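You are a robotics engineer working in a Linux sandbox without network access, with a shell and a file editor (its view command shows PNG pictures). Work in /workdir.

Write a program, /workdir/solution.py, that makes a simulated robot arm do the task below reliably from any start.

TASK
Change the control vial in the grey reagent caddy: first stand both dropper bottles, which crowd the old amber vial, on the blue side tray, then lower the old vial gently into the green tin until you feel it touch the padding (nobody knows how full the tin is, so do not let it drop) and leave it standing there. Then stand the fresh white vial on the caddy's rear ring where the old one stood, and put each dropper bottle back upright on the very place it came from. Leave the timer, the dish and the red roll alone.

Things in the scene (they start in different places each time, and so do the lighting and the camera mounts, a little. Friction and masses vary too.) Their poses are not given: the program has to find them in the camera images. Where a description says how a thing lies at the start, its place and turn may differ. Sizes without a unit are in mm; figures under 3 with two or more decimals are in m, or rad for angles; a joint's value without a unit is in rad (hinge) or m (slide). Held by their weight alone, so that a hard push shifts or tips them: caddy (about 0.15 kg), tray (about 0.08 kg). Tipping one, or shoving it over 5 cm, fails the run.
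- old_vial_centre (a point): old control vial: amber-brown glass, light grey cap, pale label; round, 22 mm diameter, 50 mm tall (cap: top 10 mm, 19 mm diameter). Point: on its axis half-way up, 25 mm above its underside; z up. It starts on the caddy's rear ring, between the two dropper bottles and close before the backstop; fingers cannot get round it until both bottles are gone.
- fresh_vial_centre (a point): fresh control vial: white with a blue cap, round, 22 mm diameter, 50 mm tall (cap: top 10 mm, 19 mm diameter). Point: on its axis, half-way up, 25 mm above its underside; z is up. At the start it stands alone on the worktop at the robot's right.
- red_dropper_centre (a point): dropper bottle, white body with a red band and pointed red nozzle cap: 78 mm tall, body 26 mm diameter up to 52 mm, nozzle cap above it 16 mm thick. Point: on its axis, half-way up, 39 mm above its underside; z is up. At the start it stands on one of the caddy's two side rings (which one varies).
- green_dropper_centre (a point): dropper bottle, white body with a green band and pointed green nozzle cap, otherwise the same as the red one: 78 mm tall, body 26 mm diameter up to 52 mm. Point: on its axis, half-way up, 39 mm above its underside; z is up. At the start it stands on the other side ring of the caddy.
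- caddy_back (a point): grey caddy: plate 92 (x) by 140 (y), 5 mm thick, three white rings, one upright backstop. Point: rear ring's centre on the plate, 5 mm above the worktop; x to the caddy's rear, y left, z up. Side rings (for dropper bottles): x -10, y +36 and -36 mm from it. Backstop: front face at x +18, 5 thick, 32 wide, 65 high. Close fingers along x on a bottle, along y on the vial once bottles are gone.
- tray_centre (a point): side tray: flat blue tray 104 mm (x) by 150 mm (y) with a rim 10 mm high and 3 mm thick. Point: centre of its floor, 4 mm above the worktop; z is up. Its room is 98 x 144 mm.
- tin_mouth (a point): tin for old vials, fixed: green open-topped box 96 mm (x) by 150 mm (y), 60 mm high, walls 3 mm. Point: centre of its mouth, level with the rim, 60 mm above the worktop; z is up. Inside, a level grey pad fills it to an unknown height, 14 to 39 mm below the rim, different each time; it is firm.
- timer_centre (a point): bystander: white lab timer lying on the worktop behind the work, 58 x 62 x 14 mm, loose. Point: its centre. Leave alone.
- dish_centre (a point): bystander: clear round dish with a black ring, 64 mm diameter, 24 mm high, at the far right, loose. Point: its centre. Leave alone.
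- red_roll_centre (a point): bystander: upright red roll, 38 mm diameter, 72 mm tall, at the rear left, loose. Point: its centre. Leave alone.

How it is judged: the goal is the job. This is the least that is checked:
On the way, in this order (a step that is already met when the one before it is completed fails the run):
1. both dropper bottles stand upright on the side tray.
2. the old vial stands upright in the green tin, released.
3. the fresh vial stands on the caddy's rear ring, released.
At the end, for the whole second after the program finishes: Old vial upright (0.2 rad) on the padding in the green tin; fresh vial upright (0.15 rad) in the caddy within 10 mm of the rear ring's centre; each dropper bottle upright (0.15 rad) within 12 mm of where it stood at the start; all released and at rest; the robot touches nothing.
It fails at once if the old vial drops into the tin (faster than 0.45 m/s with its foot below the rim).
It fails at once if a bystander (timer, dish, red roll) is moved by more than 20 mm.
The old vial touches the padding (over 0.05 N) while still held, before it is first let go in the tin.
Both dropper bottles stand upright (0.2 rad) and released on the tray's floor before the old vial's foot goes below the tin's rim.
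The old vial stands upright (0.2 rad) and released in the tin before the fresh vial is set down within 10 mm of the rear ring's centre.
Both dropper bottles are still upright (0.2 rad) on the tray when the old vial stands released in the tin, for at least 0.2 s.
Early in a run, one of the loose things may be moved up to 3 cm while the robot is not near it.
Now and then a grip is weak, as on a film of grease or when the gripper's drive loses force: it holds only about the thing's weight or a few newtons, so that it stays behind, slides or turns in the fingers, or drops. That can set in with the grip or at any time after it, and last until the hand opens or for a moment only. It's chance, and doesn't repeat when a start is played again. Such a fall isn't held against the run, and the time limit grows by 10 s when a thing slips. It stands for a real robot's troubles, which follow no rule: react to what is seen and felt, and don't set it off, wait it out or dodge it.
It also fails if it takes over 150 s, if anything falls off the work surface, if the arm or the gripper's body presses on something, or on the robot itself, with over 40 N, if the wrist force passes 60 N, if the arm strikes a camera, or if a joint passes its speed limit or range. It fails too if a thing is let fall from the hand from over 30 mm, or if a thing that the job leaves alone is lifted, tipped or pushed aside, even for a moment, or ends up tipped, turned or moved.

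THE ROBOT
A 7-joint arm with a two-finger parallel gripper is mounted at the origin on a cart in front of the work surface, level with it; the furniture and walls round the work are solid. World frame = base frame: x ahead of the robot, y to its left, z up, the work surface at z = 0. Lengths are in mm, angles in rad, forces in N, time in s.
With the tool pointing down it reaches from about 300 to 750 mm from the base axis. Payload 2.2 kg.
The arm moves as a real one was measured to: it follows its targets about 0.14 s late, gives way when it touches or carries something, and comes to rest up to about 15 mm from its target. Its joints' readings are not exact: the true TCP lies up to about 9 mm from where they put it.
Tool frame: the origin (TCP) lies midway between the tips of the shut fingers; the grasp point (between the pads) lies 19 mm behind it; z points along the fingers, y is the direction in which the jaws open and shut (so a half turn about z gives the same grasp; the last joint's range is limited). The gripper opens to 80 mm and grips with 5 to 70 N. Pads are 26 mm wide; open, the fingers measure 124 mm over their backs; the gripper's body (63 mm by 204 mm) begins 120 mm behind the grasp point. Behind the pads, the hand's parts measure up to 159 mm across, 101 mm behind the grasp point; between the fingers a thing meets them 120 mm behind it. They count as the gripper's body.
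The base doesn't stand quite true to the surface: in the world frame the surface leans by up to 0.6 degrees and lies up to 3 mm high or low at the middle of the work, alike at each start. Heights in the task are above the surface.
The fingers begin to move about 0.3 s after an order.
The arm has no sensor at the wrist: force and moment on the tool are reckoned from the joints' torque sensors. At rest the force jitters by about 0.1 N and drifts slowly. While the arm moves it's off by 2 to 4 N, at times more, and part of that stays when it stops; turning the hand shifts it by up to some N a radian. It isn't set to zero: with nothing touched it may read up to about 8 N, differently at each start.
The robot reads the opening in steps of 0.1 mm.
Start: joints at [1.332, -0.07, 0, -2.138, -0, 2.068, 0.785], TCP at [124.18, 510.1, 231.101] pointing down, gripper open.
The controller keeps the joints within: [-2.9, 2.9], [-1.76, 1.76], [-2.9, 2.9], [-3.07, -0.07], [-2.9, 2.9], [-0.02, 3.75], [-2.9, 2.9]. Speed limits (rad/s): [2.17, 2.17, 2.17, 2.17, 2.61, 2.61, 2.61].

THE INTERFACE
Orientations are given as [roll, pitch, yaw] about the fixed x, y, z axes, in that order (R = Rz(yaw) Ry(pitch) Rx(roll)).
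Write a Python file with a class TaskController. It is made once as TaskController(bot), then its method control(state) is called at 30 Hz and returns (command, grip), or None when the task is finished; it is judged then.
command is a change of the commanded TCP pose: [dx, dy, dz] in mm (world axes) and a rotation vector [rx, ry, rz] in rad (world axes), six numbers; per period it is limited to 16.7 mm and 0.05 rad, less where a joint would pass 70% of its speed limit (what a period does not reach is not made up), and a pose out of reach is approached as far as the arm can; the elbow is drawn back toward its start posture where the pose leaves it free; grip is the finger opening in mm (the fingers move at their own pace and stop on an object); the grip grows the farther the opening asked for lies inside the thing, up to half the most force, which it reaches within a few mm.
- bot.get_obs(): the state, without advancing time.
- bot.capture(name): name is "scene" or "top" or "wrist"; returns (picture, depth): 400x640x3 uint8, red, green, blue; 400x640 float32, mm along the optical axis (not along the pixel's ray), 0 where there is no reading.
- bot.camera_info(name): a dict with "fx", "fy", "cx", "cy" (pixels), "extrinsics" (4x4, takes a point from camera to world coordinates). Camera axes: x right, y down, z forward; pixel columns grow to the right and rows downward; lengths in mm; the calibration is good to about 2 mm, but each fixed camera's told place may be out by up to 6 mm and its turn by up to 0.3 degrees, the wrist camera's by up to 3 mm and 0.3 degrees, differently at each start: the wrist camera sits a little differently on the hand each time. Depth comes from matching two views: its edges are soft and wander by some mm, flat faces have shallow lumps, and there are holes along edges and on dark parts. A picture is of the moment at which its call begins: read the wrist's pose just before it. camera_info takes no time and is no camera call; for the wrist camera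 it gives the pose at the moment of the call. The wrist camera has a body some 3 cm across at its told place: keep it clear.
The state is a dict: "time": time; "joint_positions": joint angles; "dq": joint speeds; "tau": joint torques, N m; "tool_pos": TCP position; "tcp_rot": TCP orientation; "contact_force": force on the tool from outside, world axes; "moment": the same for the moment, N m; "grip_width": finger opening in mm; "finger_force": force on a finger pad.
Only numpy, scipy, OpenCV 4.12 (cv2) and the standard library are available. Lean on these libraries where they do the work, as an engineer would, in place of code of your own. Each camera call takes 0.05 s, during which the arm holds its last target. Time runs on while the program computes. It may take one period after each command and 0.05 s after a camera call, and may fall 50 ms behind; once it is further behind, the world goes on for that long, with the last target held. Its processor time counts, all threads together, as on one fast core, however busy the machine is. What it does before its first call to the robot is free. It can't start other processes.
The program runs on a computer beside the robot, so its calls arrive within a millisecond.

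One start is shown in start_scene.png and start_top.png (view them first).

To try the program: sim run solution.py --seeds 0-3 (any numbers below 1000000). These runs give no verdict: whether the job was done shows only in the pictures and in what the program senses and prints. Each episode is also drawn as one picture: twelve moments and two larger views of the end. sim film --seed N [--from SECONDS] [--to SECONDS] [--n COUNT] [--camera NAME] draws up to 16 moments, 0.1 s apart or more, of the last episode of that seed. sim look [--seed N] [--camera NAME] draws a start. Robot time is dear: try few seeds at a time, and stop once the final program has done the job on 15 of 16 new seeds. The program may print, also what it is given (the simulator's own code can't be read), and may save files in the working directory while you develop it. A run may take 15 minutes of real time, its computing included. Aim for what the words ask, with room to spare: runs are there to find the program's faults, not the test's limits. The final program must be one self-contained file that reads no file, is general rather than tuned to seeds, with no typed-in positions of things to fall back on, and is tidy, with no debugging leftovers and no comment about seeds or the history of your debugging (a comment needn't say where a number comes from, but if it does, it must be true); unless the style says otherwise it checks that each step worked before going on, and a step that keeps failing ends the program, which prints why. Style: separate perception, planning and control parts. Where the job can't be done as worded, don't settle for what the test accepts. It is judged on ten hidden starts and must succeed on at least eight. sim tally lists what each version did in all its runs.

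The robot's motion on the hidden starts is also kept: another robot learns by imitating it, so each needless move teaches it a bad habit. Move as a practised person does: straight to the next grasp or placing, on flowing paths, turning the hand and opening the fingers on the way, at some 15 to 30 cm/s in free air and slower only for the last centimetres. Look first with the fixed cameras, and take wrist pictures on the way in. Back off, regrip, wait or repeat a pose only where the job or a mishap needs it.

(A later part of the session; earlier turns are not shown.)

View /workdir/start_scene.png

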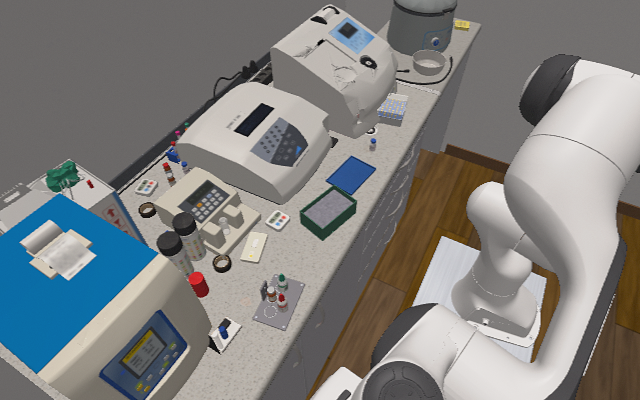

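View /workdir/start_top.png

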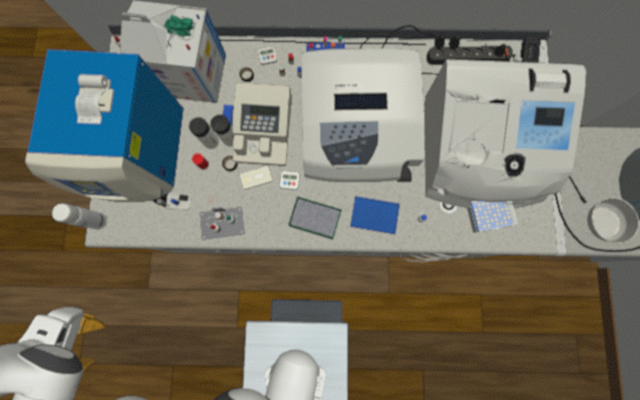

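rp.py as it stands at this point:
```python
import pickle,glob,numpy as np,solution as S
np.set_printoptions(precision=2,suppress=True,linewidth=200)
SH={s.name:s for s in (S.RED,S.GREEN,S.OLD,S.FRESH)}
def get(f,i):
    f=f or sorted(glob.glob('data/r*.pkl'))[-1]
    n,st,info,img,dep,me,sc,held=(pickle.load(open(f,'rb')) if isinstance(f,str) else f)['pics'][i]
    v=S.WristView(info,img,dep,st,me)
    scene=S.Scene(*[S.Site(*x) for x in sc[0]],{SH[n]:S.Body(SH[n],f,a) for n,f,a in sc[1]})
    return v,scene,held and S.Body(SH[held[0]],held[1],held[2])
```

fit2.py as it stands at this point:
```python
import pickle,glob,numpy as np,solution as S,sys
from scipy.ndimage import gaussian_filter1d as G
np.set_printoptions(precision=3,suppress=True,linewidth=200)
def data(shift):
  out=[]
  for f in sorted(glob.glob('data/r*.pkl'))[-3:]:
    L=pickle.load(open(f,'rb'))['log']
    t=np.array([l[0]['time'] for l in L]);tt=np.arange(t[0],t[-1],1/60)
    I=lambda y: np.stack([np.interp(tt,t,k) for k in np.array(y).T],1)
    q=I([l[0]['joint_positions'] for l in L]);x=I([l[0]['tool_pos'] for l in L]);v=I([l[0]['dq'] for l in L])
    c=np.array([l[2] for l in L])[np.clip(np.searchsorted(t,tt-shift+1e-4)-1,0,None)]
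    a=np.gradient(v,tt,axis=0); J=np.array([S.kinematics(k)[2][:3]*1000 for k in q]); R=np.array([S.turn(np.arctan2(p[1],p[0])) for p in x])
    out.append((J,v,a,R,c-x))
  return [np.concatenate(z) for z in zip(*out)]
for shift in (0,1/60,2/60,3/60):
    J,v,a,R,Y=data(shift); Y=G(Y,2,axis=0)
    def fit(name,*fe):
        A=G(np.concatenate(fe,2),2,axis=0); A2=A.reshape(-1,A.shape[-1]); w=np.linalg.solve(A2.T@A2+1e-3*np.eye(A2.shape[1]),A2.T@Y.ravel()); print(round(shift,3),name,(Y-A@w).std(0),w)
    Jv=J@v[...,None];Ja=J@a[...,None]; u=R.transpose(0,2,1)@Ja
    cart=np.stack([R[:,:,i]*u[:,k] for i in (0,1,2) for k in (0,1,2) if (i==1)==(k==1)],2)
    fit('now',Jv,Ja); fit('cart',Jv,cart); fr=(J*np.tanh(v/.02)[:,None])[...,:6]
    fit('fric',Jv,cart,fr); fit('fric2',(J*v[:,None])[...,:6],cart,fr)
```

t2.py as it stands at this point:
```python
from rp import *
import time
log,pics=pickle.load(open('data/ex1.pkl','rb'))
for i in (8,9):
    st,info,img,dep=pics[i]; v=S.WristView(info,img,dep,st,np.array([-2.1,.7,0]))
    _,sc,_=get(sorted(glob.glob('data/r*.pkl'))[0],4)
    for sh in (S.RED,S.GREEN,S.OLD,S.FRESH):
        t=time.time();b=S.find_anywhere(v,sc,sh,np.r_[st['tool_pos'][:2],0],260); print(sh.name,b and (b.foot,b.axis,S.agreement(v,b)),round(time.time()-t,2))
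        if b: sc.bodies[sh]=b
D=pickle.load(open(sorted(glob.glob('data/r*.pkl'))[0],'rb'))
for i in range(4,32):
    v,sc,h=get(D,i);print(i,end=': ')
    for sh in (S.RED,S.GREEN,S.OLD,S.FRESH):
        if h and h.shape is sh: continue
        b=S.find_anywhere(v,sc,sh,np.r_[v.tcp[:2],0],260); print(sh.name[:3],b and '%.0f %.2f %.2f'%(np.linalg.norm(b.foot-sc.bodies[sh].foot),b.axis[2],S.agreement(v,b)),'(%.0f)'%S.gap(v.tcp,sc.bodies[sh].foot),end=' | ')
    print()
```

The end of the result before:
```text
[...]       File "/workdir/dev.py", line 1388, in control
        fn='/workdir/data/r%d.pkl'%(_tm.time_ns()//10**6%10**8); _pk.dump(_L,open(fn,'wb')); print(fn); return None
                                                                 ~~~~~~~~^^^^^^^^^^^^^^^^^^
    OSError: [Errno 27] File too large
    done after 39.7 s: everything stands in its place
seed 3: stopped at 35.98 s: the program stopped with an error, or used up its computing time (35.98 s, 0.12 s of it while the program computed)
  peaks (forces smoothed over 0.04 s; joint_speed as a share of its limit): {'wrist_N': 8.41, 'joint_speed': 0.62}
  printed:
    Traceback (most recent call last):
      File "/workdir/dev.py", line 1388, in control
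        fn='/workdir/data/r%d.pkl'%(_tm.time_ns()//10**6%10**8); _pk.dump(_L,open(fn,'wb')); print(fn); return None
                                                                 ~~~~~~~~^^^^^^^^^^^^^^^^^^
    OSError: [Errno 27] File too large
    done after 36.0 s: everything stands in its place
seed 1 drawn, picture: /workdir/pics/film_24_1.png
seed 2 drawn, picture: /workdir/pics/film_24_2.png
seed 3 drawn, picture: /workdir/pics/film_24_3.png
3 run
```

```bash
cd /workdir; ls -la data/r*; sim film --seed 1 --from 20 --to 44 --n 16 --camera wrist; python3 - <<'E'
import pickle,glob
E
```

View /workdir/pics/film_24_1.png

```text
-rw-r--r-- 1 agent agent 58301730 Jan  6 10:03 data/r29782841.pkl
-rw-r--r-- 1 agent agent 67108864 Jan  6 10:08 data/r30096750.pkl
-rw-r--r-- 1 agent agent 67108864 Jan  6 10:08 data/r30110405.pkl
-rw-r--r-- 1 agent agent 67108864 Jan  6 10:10 data/r30217338.pkl
picture: /workdir/pics/part_0_1.png
```

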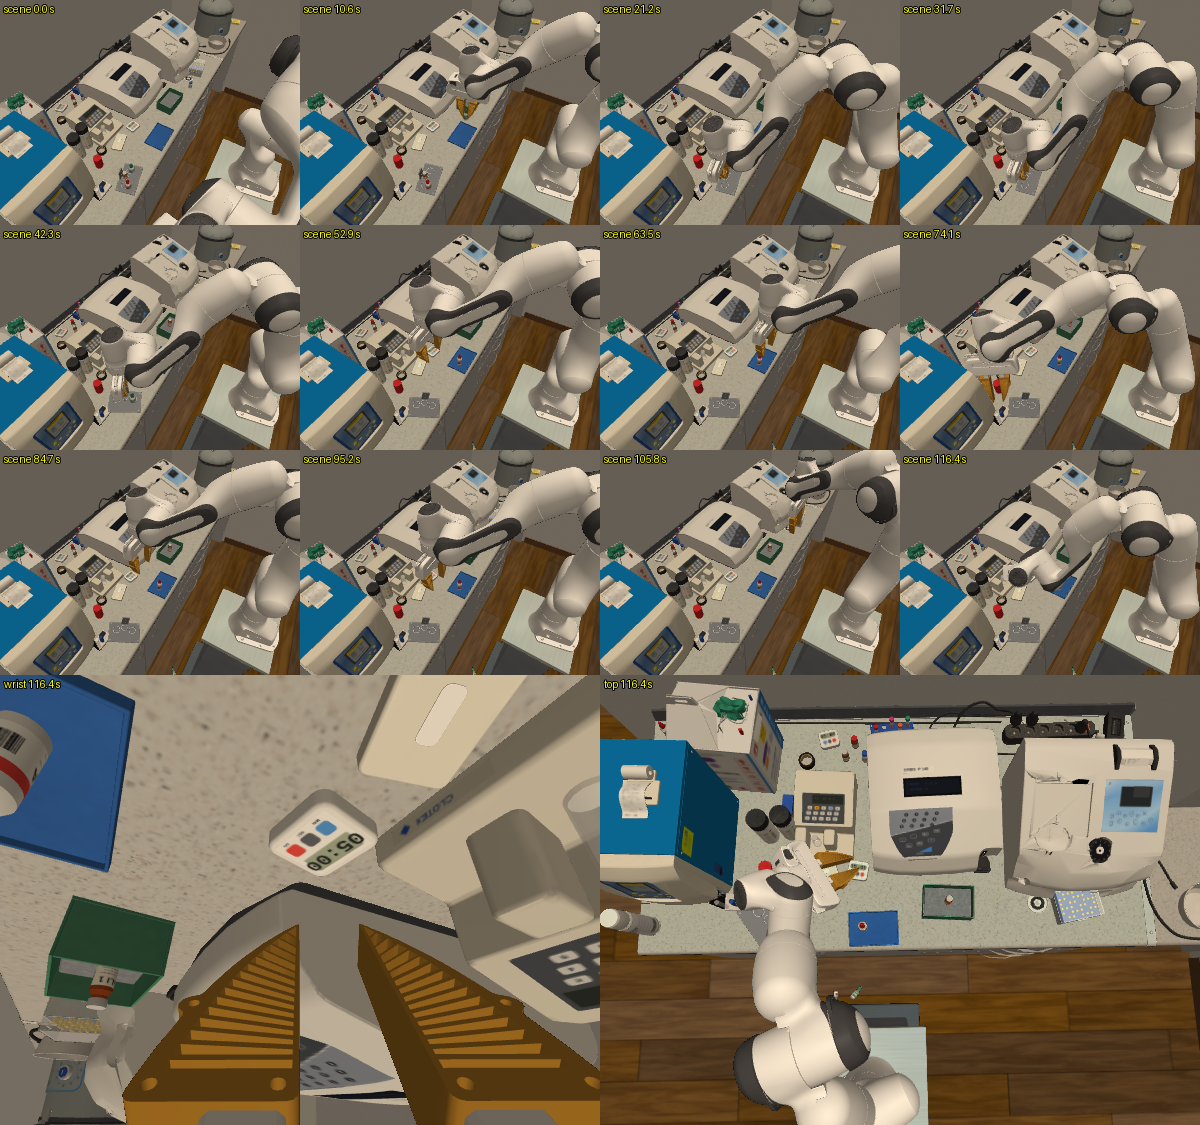

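View /workdir/pics/part_0_1.png

```bash
cd /workdir; sim film --seed 1 --from 41 --to 44 --n 16 --camera wrist;  sim film --seed 1 --from 0 --to 8 --n 16 --camera wrist
```

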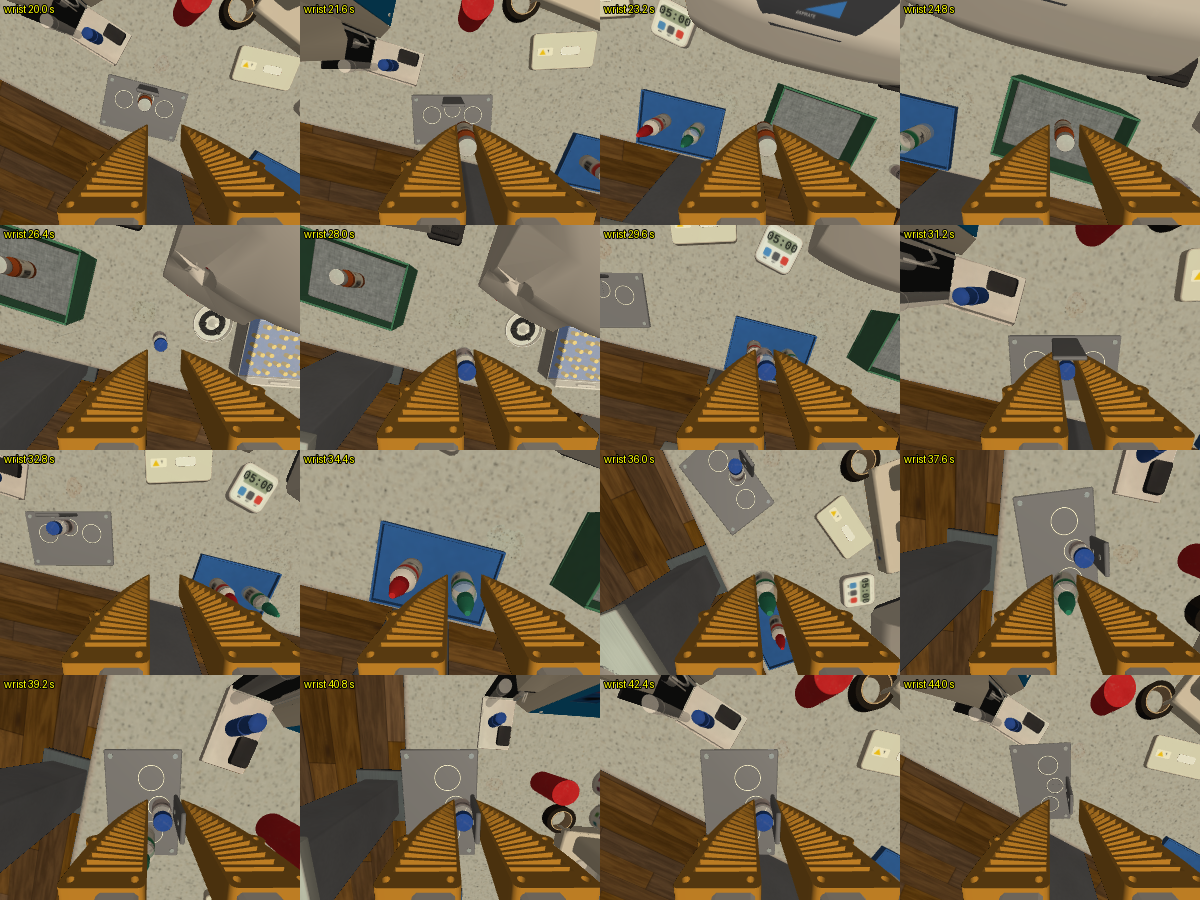

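```text
picture: /workdir/pics/part_1_1.png
picture: /workdir/pics/part_2_1.png
```

View /workdir/pics/part_1_1.png

View /workdir/pics/part_2_1.png

```bash
cd /workdir; cat > salv.py <<'E'
import pickle,sys,io,numpy as np
class U(pickle._Unpickler): pass
for f in sys.argv[1:]:
    u=U(open(f,'rb'))
    try: u.load()
    except Exception as e: pass
    allv=[x for st in u.metastack+[u.stack] for x in st]
    log=[x for x in u.memo.values() if isinstance(x,list) and len(x)>500][0]
    pics=[x for x in u.memo.values() if isinstance(x,tuple) and len(x)==8 and x[0] in ('wrist','top')]
    print(f,len(log),len(pics),pics[-1][1]['time'])
    pickle.dump(dict(log=log,pics=pics,ev=[]),open(f,'wb'))
E
python3 salv.py data/r300* data/r301* data/r302*
```

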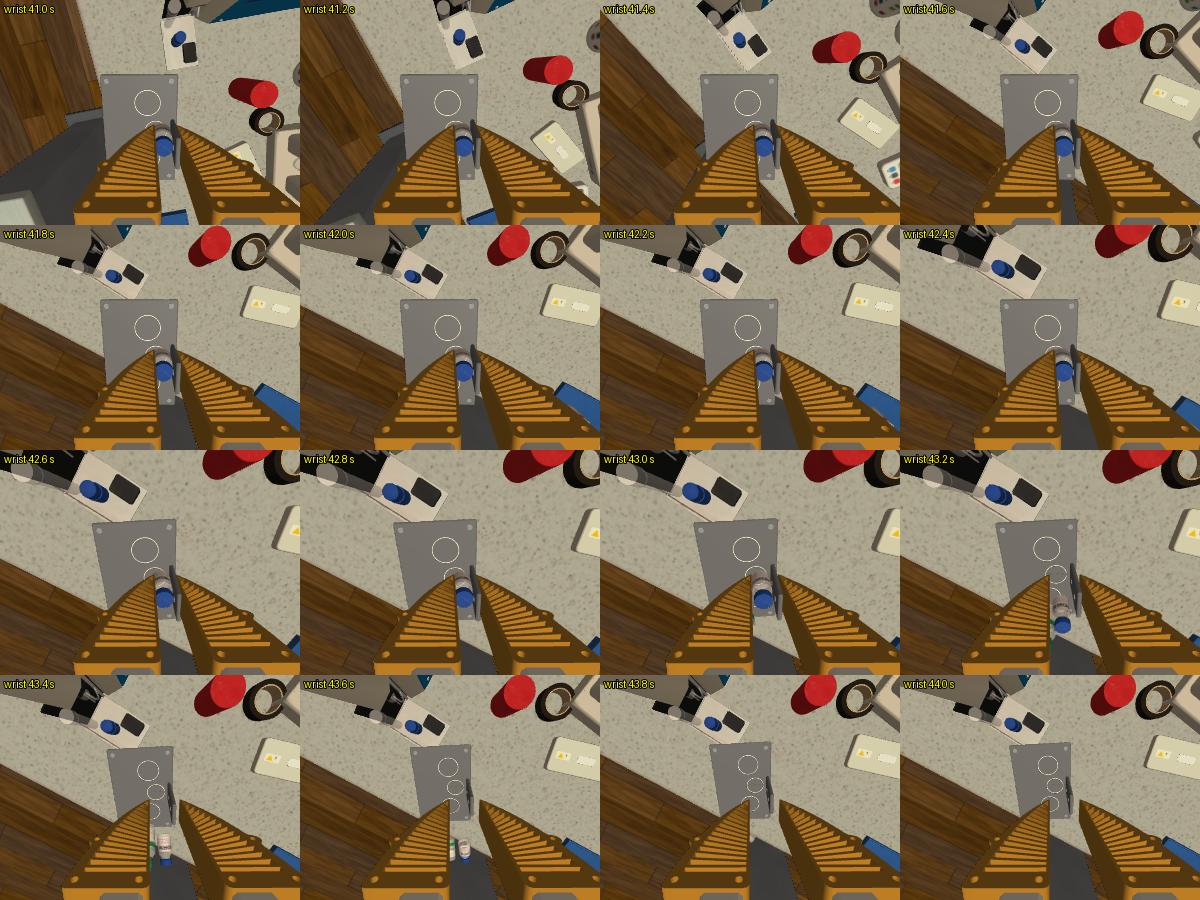

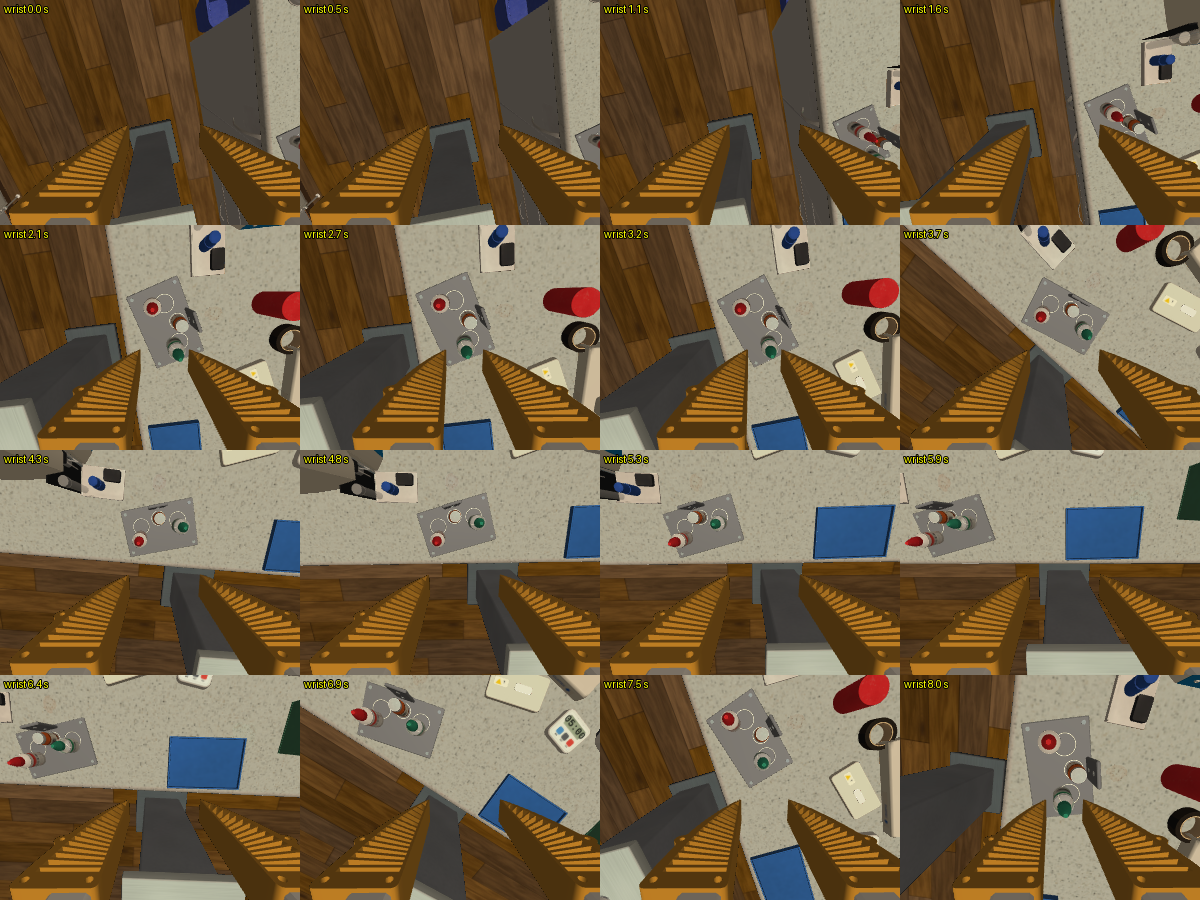

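```text
data/r30096750.pkl 1007 36 26.3667
data/r30110405.pkl 1115 36 30.825
data/r30217338.pkl 3318 35 26.1167
```

```bash
cd /workdir; cat > t3.py <<'E'
from rp import *
import cv2,sys
D=pickle.load(open(sys.argv[1],'rb'));o=[]
for i in map(int,sys.argv[2:]):
    v,sc,h=get(D,i);img=D['pics'][i][3][...,::-1].copy()
    f=S.refine_site(v,sc,sc.caddy,.48 if sc.caddy.yaw==0 else .12)
    print(i,round(D['pics'][i][1]['time'],2),v.tcp,sc.caddy.origin,round(sc.caddy.yaw,3),'->',f and (f.origin,round(f.yaw,3)))
    img=cv2.resize(img,None,fx=2,fy=2)
    def draw(P,c): cv2.polylines(img,[((v.project(P)[0]*2+.5)*16).astype('i4')],True,c,1,16,4)
    if f:
        draw(np.array([f.on_floor(p) for p in ((46,70),(46,-70),(-46,-70),(-46,70))]),(0,255,255))
        draw(np.array([f.on_floor((16+13*np.cos(a),13*np.sin(a))) for a in np.arange(0,6.3,.3)]),(0,255,255))
    for sh,b in sc.bodies.items():
        if S.gap(b.foot,sc.caddy.origin)<90 and not(h and h.shape is sh):
            r=S.find_standing(v,sc,b,45); print('    ',sh.name,b.foot,r and (r.foot,round(S.agreement(v,r),2)),S.agreement(v,b))
    u,w=np.clip(v.project(sc.caddy.origin)[0]*2,[240,200],[1040,600]).astype(int); o.append(img[w-200:w+200,u-240:u+240])
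while len(o)%4: o.append(o[0]*0)
cv2.imwrite('b.png',np.vstack([np.hstack(o[i:i+4]) for i in range(0,len(o),4)]))
E
python3 t3.py data/r30217338.pkl 2 3 4 5 6 7 8 9 10 11 12 19 20 21 26 27
```

View /workdir/b.png

```text
2 1.55 [335.41 350.47 158.25] [440.96 294.69   0.  ] 0.0 -> (array([462.51, 287.24,   3.26]), 0.268)
     red bottle [432.38 329.61   5.  ] (array([440.83, 324.57,   8.84]), 0.89) 0.0
     green bottle [461.53 259.76   5.  ] None None
     old vial [456.96 294.69   5.  ] (array([480.72, 292.72,   8.07]), 0.81) 0.0
3 1.83 [393.93 307.12 136.58] [462.51 287.24   3.26] 0.268 -> (array([461.98, 286.52,   3.18]), 0.269)
     red bottle [440.7  324.63   8.6 ] (array([440.48, 323.92,   7.93]), 0.87) 0.8636363636363636
     green bottle [461.53 259.76   8.26] None None
     old vial [480.95 292.72   8.06] (array([480.54, 292.16,   7.75]), 0.78) 0.7272727272727273
4 2.02 [431.75 279.01 121.51] [461.98 286.52   3.18] 0.269 -> (array([461.44, 286.38,   2.97]), 0.266)
     red bottle [440.45 324.03   7.74] (array([440.18, 323.56,   7.84]), 0.91) 0.912621359223301
     green bottle [461.02 259.05   8.18] None 0.0
     old vial [480.56 292.16   7.7 ] (array([480.74, 291.98,   7.38]), 0.71) 0.6710526315789473
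5 2.37 [460.88 259.3  110.84] [461.44 286.38   2.97] 0.266 -> (array([461.11, 286.12,   2.72]), 0.265)
     red bottle [440.18 323.4    8.15] (array([439.53, 323.32,   7.79]), 0.91) 0.9529411764705882
     green bottle [460.4  258.9    7.97] None 0.0
     old vial [480.67 291.89   7.4 ] (array([480.42, 291.3 ,   7.16]), 0.68) 0.6582278481012658
6 2.85 [462.64 260.12 112.1 ] [461.11 286.12   2.72] 0.265 -> (array([461.11, 286.12,   2.74]), 0.265)
     red bottle [439.5  323.33   7.73] (array([439.53, 322.77,   7.92]), 0.92) 0.896551724137931
     green bottle [460.03 258.64   7.72] (array([469.02, 251.42,  11.11]), 0.6) 0.0
     old vial [480.23 291.27   7.  ] (array([480.9 , 291.38,   7.05]), 0.6) 0.717948717948718
7 4.67 [402.96 285.68 170.04] [461.11 286.12   2.72] 0.265 -> (array([461.95, 286.88,   3.17]), 0.271)
     red bottle [439.5  323.33   7.73] (array([440.86, 323.56,   8.06]), 0.87) 0.7596153846153846
     green bottle [460.03 258.64   7.72] None 0.0
     old vial [480.23 291.27   7.  ] None 0.15384615384615385
8 5.98 [401.91  75.68 170.27] [461.11 286.12   2.72] 0.265 -> (array([460.82, 285.81,   2.18]), 0.269)
     red bottle [439.5  323.33   7.73] (array([439.89, 322.19,   6.86]), 0.95) 0.8735177865612648
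     green bottle [460.03 258.64   7.72] (array([469.05, 251.42,   7.37]), 0.91) 0.2711864406779661
     old vial [480.23 291.27   7.  ] (array([479.29, 291.19,   6.64]), 0.83) 0.7870967741935484
9 6.93 [426.54 138.32 148.82] [461.11 286.12   2.72] 0.265 -> (array([461.04, 286.35,   2.35]), 0.269)
     red bottle [439.89 322.19   6.86] (array([439.62, 322.63,   7.21]), 0.89) 0.90625
     green bottle [469.2  251.4    7.74] (array([468.87, 252.18,   8.16]), 0.73) 0.7422680412371134
     old vial [479.29 291.19   6.64] (array([480.34, 291.45,   6.58]), 0.73) 0.6933333333333334
10 7.38 [446.83 194.52 132.33] [461.04 286.35   2.35] 0.269 -> (array([461.12, 286.09,   2.5 ]), 0.265)
     red bottle [439.73 322.68   7.35] (array([439.71, 323.06,   7.72]), 0.93) 0.9574468085106383
     green bottle [468.96 252.34   8.33] (array([469.65, 251.5 ,   8.71]), 0.79) 0.8023255813953488
     old vial [480.5  291.57   6.7 ] (array([480.66, 291.61,   7.21]), 0.7) 0.72
11 9.07 [469.81 252.84  62.02] [461.12 286.09   2.5 ] 0.265 -> (array([461.12, 286.09,   2.67]), 0.273)
     red bottle [439.62 323.02   7.77] (array([439.15, 323.51,   7.56]), 0.89) 0.9146341463414634
     old vial [480.63 291.79   7.14] (array([480.87, 292.02,   7.14]), 0.64) 0.7466666666666667
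12 9.72 [460.88 143.5  125.88] [461.12 286.09   2.5 ] 0.265 -> (array([461.02, 286.47,   1.89]), 0.259)
     red bottle [439.62 323.02   7.77] None None
     old vial [480.63 291.79   7.14] (array([479.82, 291.01,   6.72]), 0.75) 0.6081081081081081
19 15.33 [442.1  322.44  60.87] [461.31 285.78   2.74] 0.264 -> (array([461.52, 286.88,   3.13]), 0.265)
     old vial [480.71 291.53   7.47] None None
20 16.12 [441.26 178.71 126.08] [461.31 285.78   2.74] 0.264 -> (array([461.31, 285.78,   2.32]), 0.27)
     old vial [480.71 291.53   7.47] (array([480.33, 291.36,   6.88]), 0.71) 0.6623376623376623
21 16.4 [441.77 103.64 125.11] [461.31 285.78   2.74] 0.264 -> (array([460.5 , 285.91,   1.62]), 0.26)
     old vial [480.71 291.53   7.47] None None
26 21.35 [477.24 288.85  57.7 ] [460.68 285.75   2.53] 0.265 -> (array([461.23, 286.25,   2.88]), 0.272)
27 21.9 [482.18 208.78 122.75] [460.68 285.75   2.53] 0.265 -> (array([460.68, 285.75,   2.61]), 0.268)
```

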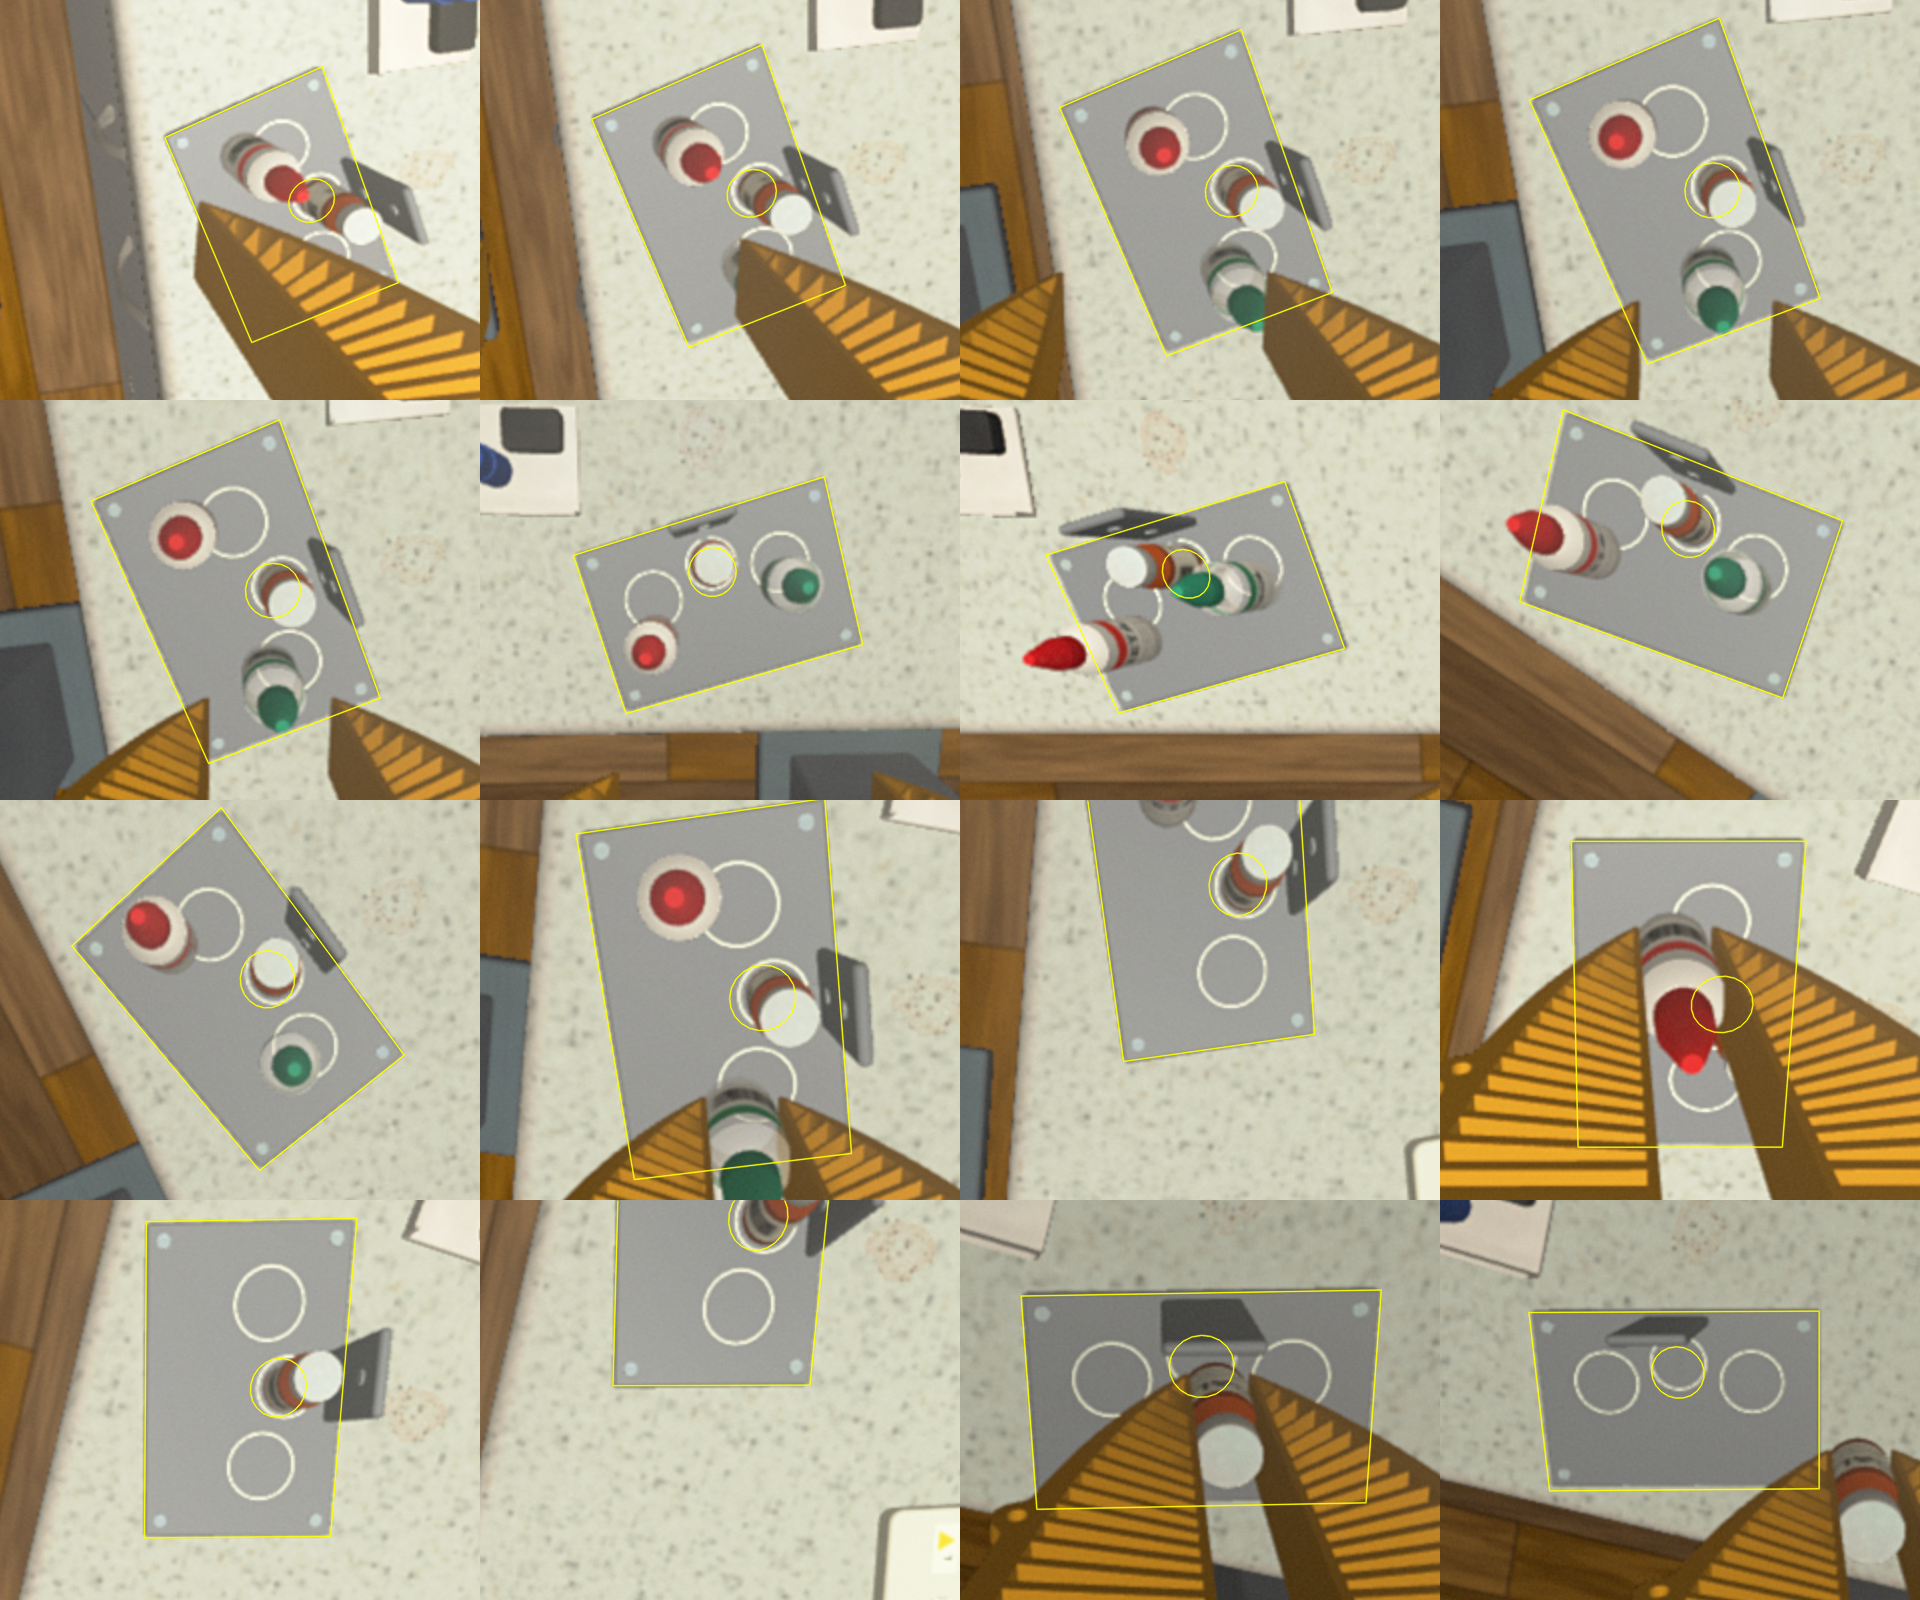

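```bash
cd /workdir; cat > t4.py <<'E'
from rp import *
import cv2
from scipy.optimize import minimize
from scipy import ndimage
F=sorted(glob.glob('data/r*.pkl'))
D=pickle.load(open(F[3],'rb'))
for i in (19,27,20):
    v,sc,h=get(D,i); f=S.refine_site(v,sc,sc.caddy,.12); g=cv2.GaussianBlur(v.hsv[...,2].astype('f4'),(0,0),.8)
    for c in ((20,0,14),(10,36,16),(10,-36,16)):
        def cost(p):
            px=v.project(np.array([f.on_floor((p[0]+p[2]*np.cos(a),p[1]+p[2]*np.sin(a))) for a in np.arange(0,6.28,.1)]))[0]
            return -np.median(ndimage.map_coordinates(g,px.T[::-1],order=1))
        print(i,minimize(cost,c,method='Nelder-Mead',options=dict(initial_simplex=np.vstack([c,c+np.eye(3)]))).x)
for fn in F:
    D=pickle.load(open(fn,'rb')); acc={}
    for i in range(10,len(D['pics'])):
        v,sc,h=get(D,i)
        for sh,b in sc.bodies.items():
            if h and h.shape is sh or S.gap(b.foot,v.tcp)>200: continue
            b=S.find_standing(v,sc,b,20)
            if b is None: continue
            p,hsv=v.patch(b.centre,40); s,r=b.cylindrical(p); on=abs(b.distance(p))<2
            lo,hi=sh.bands[-1]
            acc.setdefault((sh.name,'col'),[]).append(hsv[on&(s>lo+3)&(s<hi+1-4*(sh is S.OLD))&(r<7+5*(sh is S.OLD))]); acc.setdefault((sh.name,'plain'),[]).append(hsv[on&(s>8)&(s<27)])
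    print(fn)
    for k,a in acc.items(): a=np.vstack(a); print('  ',k,*np.percentile(a,[3,50,97],axis=0).T.astype(int))
E
python3 t4.py
cat > fit2.py <<'E'
import pickle,glob,numpy as np,solution as S,sys
from scipy.ndimage import gaussian_filter1d as G
from scipy.spatial.transform import Rotation as Ro
np.set_printoptions(precision=3,suppress=True,linewidth=200)
Ls=[pickle.load(open(f,'rb'))['log'][:1100] for f in sorted(glob.glob('data/r*.pkl'))[1:4]]
def data(shift):
  out=[]
  for L in Ls:
    t=np.array([l[0]['time'] for l in L]);tt=np.arange(t[0],t[-1],1/60)
    I=lambda y: np.stack([np.interp(tt,t,k) for k in np.array(y).T],1)
    q=I([l[0]['joint_positions'] for l in L]);v=I([l[0]['dq'] for l in L])
    k=np.clip(np.searchsorted(t,tt-shift+1e-4)-1,0,None)
    K=[S.kinematics(z) for z in q]; x,R,J=[np.array(z) for z in zip(*K)]
    Y=np.c_[(np.array([l[2] for l in L])[k]-x)/1000,Ro.from_matrix(np.array([l[5] for l in L])[k]@R.transpose(0,2,1)).as_rotvec()]
    W=np.r_[[1000]*3,[200]*3]
    out.append((J*W[:,None],v,np.gradient(v,tt,axis=0),np.array([S.turn(np.arctan2(p[1],p[0])) for p in x]),Y*W))
  return [np.concatenate(z) for z in zip(*out)]
for shift in (1/60,3/60):
    J,v,a,R,Y=data(shift); Y=G(Y,2,axis=0)
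    def fit(name,*fe):
        A=G(np.concatenate(fe,2),2,axis=0); A2=A.reshape(-1,A.shape[-1]); w=np.linalg.solve(A2.T@A2+1e-1*np.eye(A2.shape[1]),A2.T@Y.ravel()); print(round(shift,3),name,(Y-A@w).std(0),w)
    Jv=J@v[...,None];Ja=J@a[...,None]; fr=(J*np.tanh(v/.02)[:,None])
    fit('now',Jv,Ja); fit('lag',J*v[:,None],Ja);fit('fric',Jv,Ja,fr); fit('all',J*v[:,None],J*a[:,None],fr)
    fit('full',(J[...,None]*v[:,None,None]).reshape(len(J),6,49),J*a[:,None],fr)
E
python3 fit2.py | cut -c1-260
```

```text
19 [20.08  0.36 14.27]
19 [10.15 36.84 15.39]
19 [ 10.56 -35.39  15.15]
27 [21.1  -0.63 13.49]
27 [11.14 35.53 15.41]
27 [ 11.08 -36.33  15.34]
20 [20.13  0.75 13.89]
20 [ 9.69 36.31 15.4 ]
20 [  9.59 -35.86  15.44]
data/r29782841.pkl
   ('green bottle', 'col') [78 80 82] [161 184 212] [ 63  91 140]
   ('green bottle', 'plain') [ 18  43 108] [  5  14 161] [ 48 115 155]
   ('red bottle', 'col') [  0 178 179] [176 215 239] [ 97 130 208]
   ('red bottle', 'plain') [  4  40 125] [  6  15 124] [ 42 111 142]
   ('old vial', 'col') [ 9 11 12] [147 221 247] [ 80 101 121]
   ('old vial', 'plain') [ 8 30 75] [10 23 84] [ 51  96 125]
   ('fresh vial', 'col') [110 111 112] [167 186 199] [135 147 181]
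   ('fresh vial', 'plain') [  0  21 175] [ 3 12 22] [ 52 113 148]
data/r30096750.pkl
   ('red bottle', 'col') [  0   1 179] [179 215 238] [108 132 235]
   ('red bottle', 'plain') [ 10  30 114] [  8  20 102] [ 39  97 137]
   ('green bottle', 'col') [77 79 81] [160 181 213] [ 66  87 160]
   ('green bottle', 'plain') [ 13  33 108] [  5  20 102] [ 35  96 159]
   ('old vial', 'col') [ 8 11 36] [ 11 219 248] [ 90 118 186]
   ('old vial', 'plain') [ 8 25 68] [  7  29 163] [ 57 104 179]
   ('fresh vial', 'col') [110 111 112] [164 183 194] [151 171 186]
   ('fresh vial', 'plain') [  0  12 173] [ 4 18 29] [ 44 104 158]
data/r30110405.pkl
   ('red bottle', 'col') [  0 129 179] [116 218 248] [ 73 134 208]
   ('red bottle', 'plain') [  5  30 135] [  7  20 146] [ 37 107 155]
   ('green bottle', 'col') [77 80 87] [107 185 217] [ 51 100 140]
   ('green bottle', 'plain') [ 17  30 110] [  8  19 143] [ 47 120 157]
   ('old vial', 'col') [ 7 10 17] [ 25 221 255] [ 52  79 144]
   ('old vial', 'plain') [ 9 25 54] [ 8 31 96] [ 47  78 180]
   ('fresh vial', 'col') [110 111 112] [172 189 201] [146 163 174]
   ('fresh vial', 'plain') [  0  10 173] [ 6 19 28] [ 42 123 157]
data/r30217338.pkl
   ('red bottle', 'col') [  0   1 179] [136 168 227] [106 151 230]
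   ('red bottle', 'plain') [  5  21 130] [ 8 29 77] [ 58 123 167]
   ('green bottle', 'col') [72 78 81] [ 79 141 191] [ 87 102 178]
   ('green bottle', 'plain') [ 13  24 115] [ 5 29 94] [ 63 124 163]
   ('old vial', 'col') [ 7  9 21] [ 24 161 212] [107 133 159]
   ('old vial', 'plain') [ 9 22 36] [ 13  41 102] [ 61 121 164]
   ('fresh vial', 'col') [111 112 112] [133 145 152] [168 174 181]
   ('fresh vial', 'plain') [11 16 27] [20 31 37] [ 97 128 174]
0.017 now [6.656 4.029 4.929 2.43  2.141 2.551] [0.151 0.014]
0.017 lag [4.023 3.492 5.131 2.54  2.495 2.496] [0.144 0.178 0.122 0.185 0.222 0.215 0.16  0.014]
0.017 fric [5.24  3.622 4.648 1.994 1.926 2.08 ] [ 0.152  0.013 -0.002  0.008 -0.003  0.008  0.014  0.011  0.011]
0.017 all [3.958 2.839 3.837 1.904 2.208 1.663] [ 0.124  0.146  0.105  0.175  0.108  0.221  0.143  0.012  0.016  0.011  0.013  0.001  0.013  0.006  0.005  0.014  0.005  0.005  0.019 -0.     0.014]
0.017 full [2.974 2.556 3.16  1.258 1.307 1.327] [ 0.214 -0.017  0.043  0.116 -0.125  0.056 -0.005  0.019  0.062 -0.008  0.171  0.022  0.119 -0.    -0.076  0.019  0.055 -0.115  0.125 -0.058  0.006  0.005 -0.047  0.002  0.304  0.004  0.107  0.
 -0.04   0.011  0.005 -0.004  0.117  0.002 -0.004  0.006  0.019 -0.005 -0.058  0.009  0.125 -0.001  0.025 -0.011 -0.032  0.008 -0.017  0.002  0.151  0.012  0.016  0.011  0.013  0.002  0.013  0.006
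  0.004  0.01   0.005  0.004  0.016  0.001  0.015]
0.05 now [6.462 3.801 4.12  2.355 1.983 2.537] [0.123 0.01 ]
0.05 lag [3.595 2.983 4.023 2.464 2.353 2.541] [0.111 0.156 0.093 0.162 0.194 0.189 0.128 0.011]
0.05 fric [4.625 3.099 3.608 1.969 1.812 2.217] [ 0.127  0.009 -0.004  0.008 -0.004  0.009  0.014  0.012  0.008]
0.05 all [3.263 2.3   3.133 1.859 2.077 1.578] [0.094 0.131 0.076 0.15  0.074 0.189 0.111 0.01  0.012 0.006 0.01  0.001 0.009 0.002 0.004 0.011 0.005 0.006 0.02  0.002 0.014]
0.05 full [2.266 1.995 2.49  1.194 1.209 1.277] [ 0.168  0.014 -0.001  0.07  -0.057  0.017 -0.006  0.017  0.083 -0.009  0.128  0.023  0.08   0.    -0.058 -0.014  0.071 -0.068  0.061 -0.017  0.007  0.005 -0.041 -0.     0.267  0.003  0.1    0.
 -0.04   0.011  0.008 -0.004  0.093 -0.001 -0.003  0.006  0.037 -0.003 -0.077  0.012  0.075 -0.     0.026 -0.013 -0.03   0.01  -0.025  0.005  0.118  0.01   0.013  0.006  0.009  0.001  0.01   0.002
  0.003  0.007  0.004  0.005  0.017  0.004  0.015]
```

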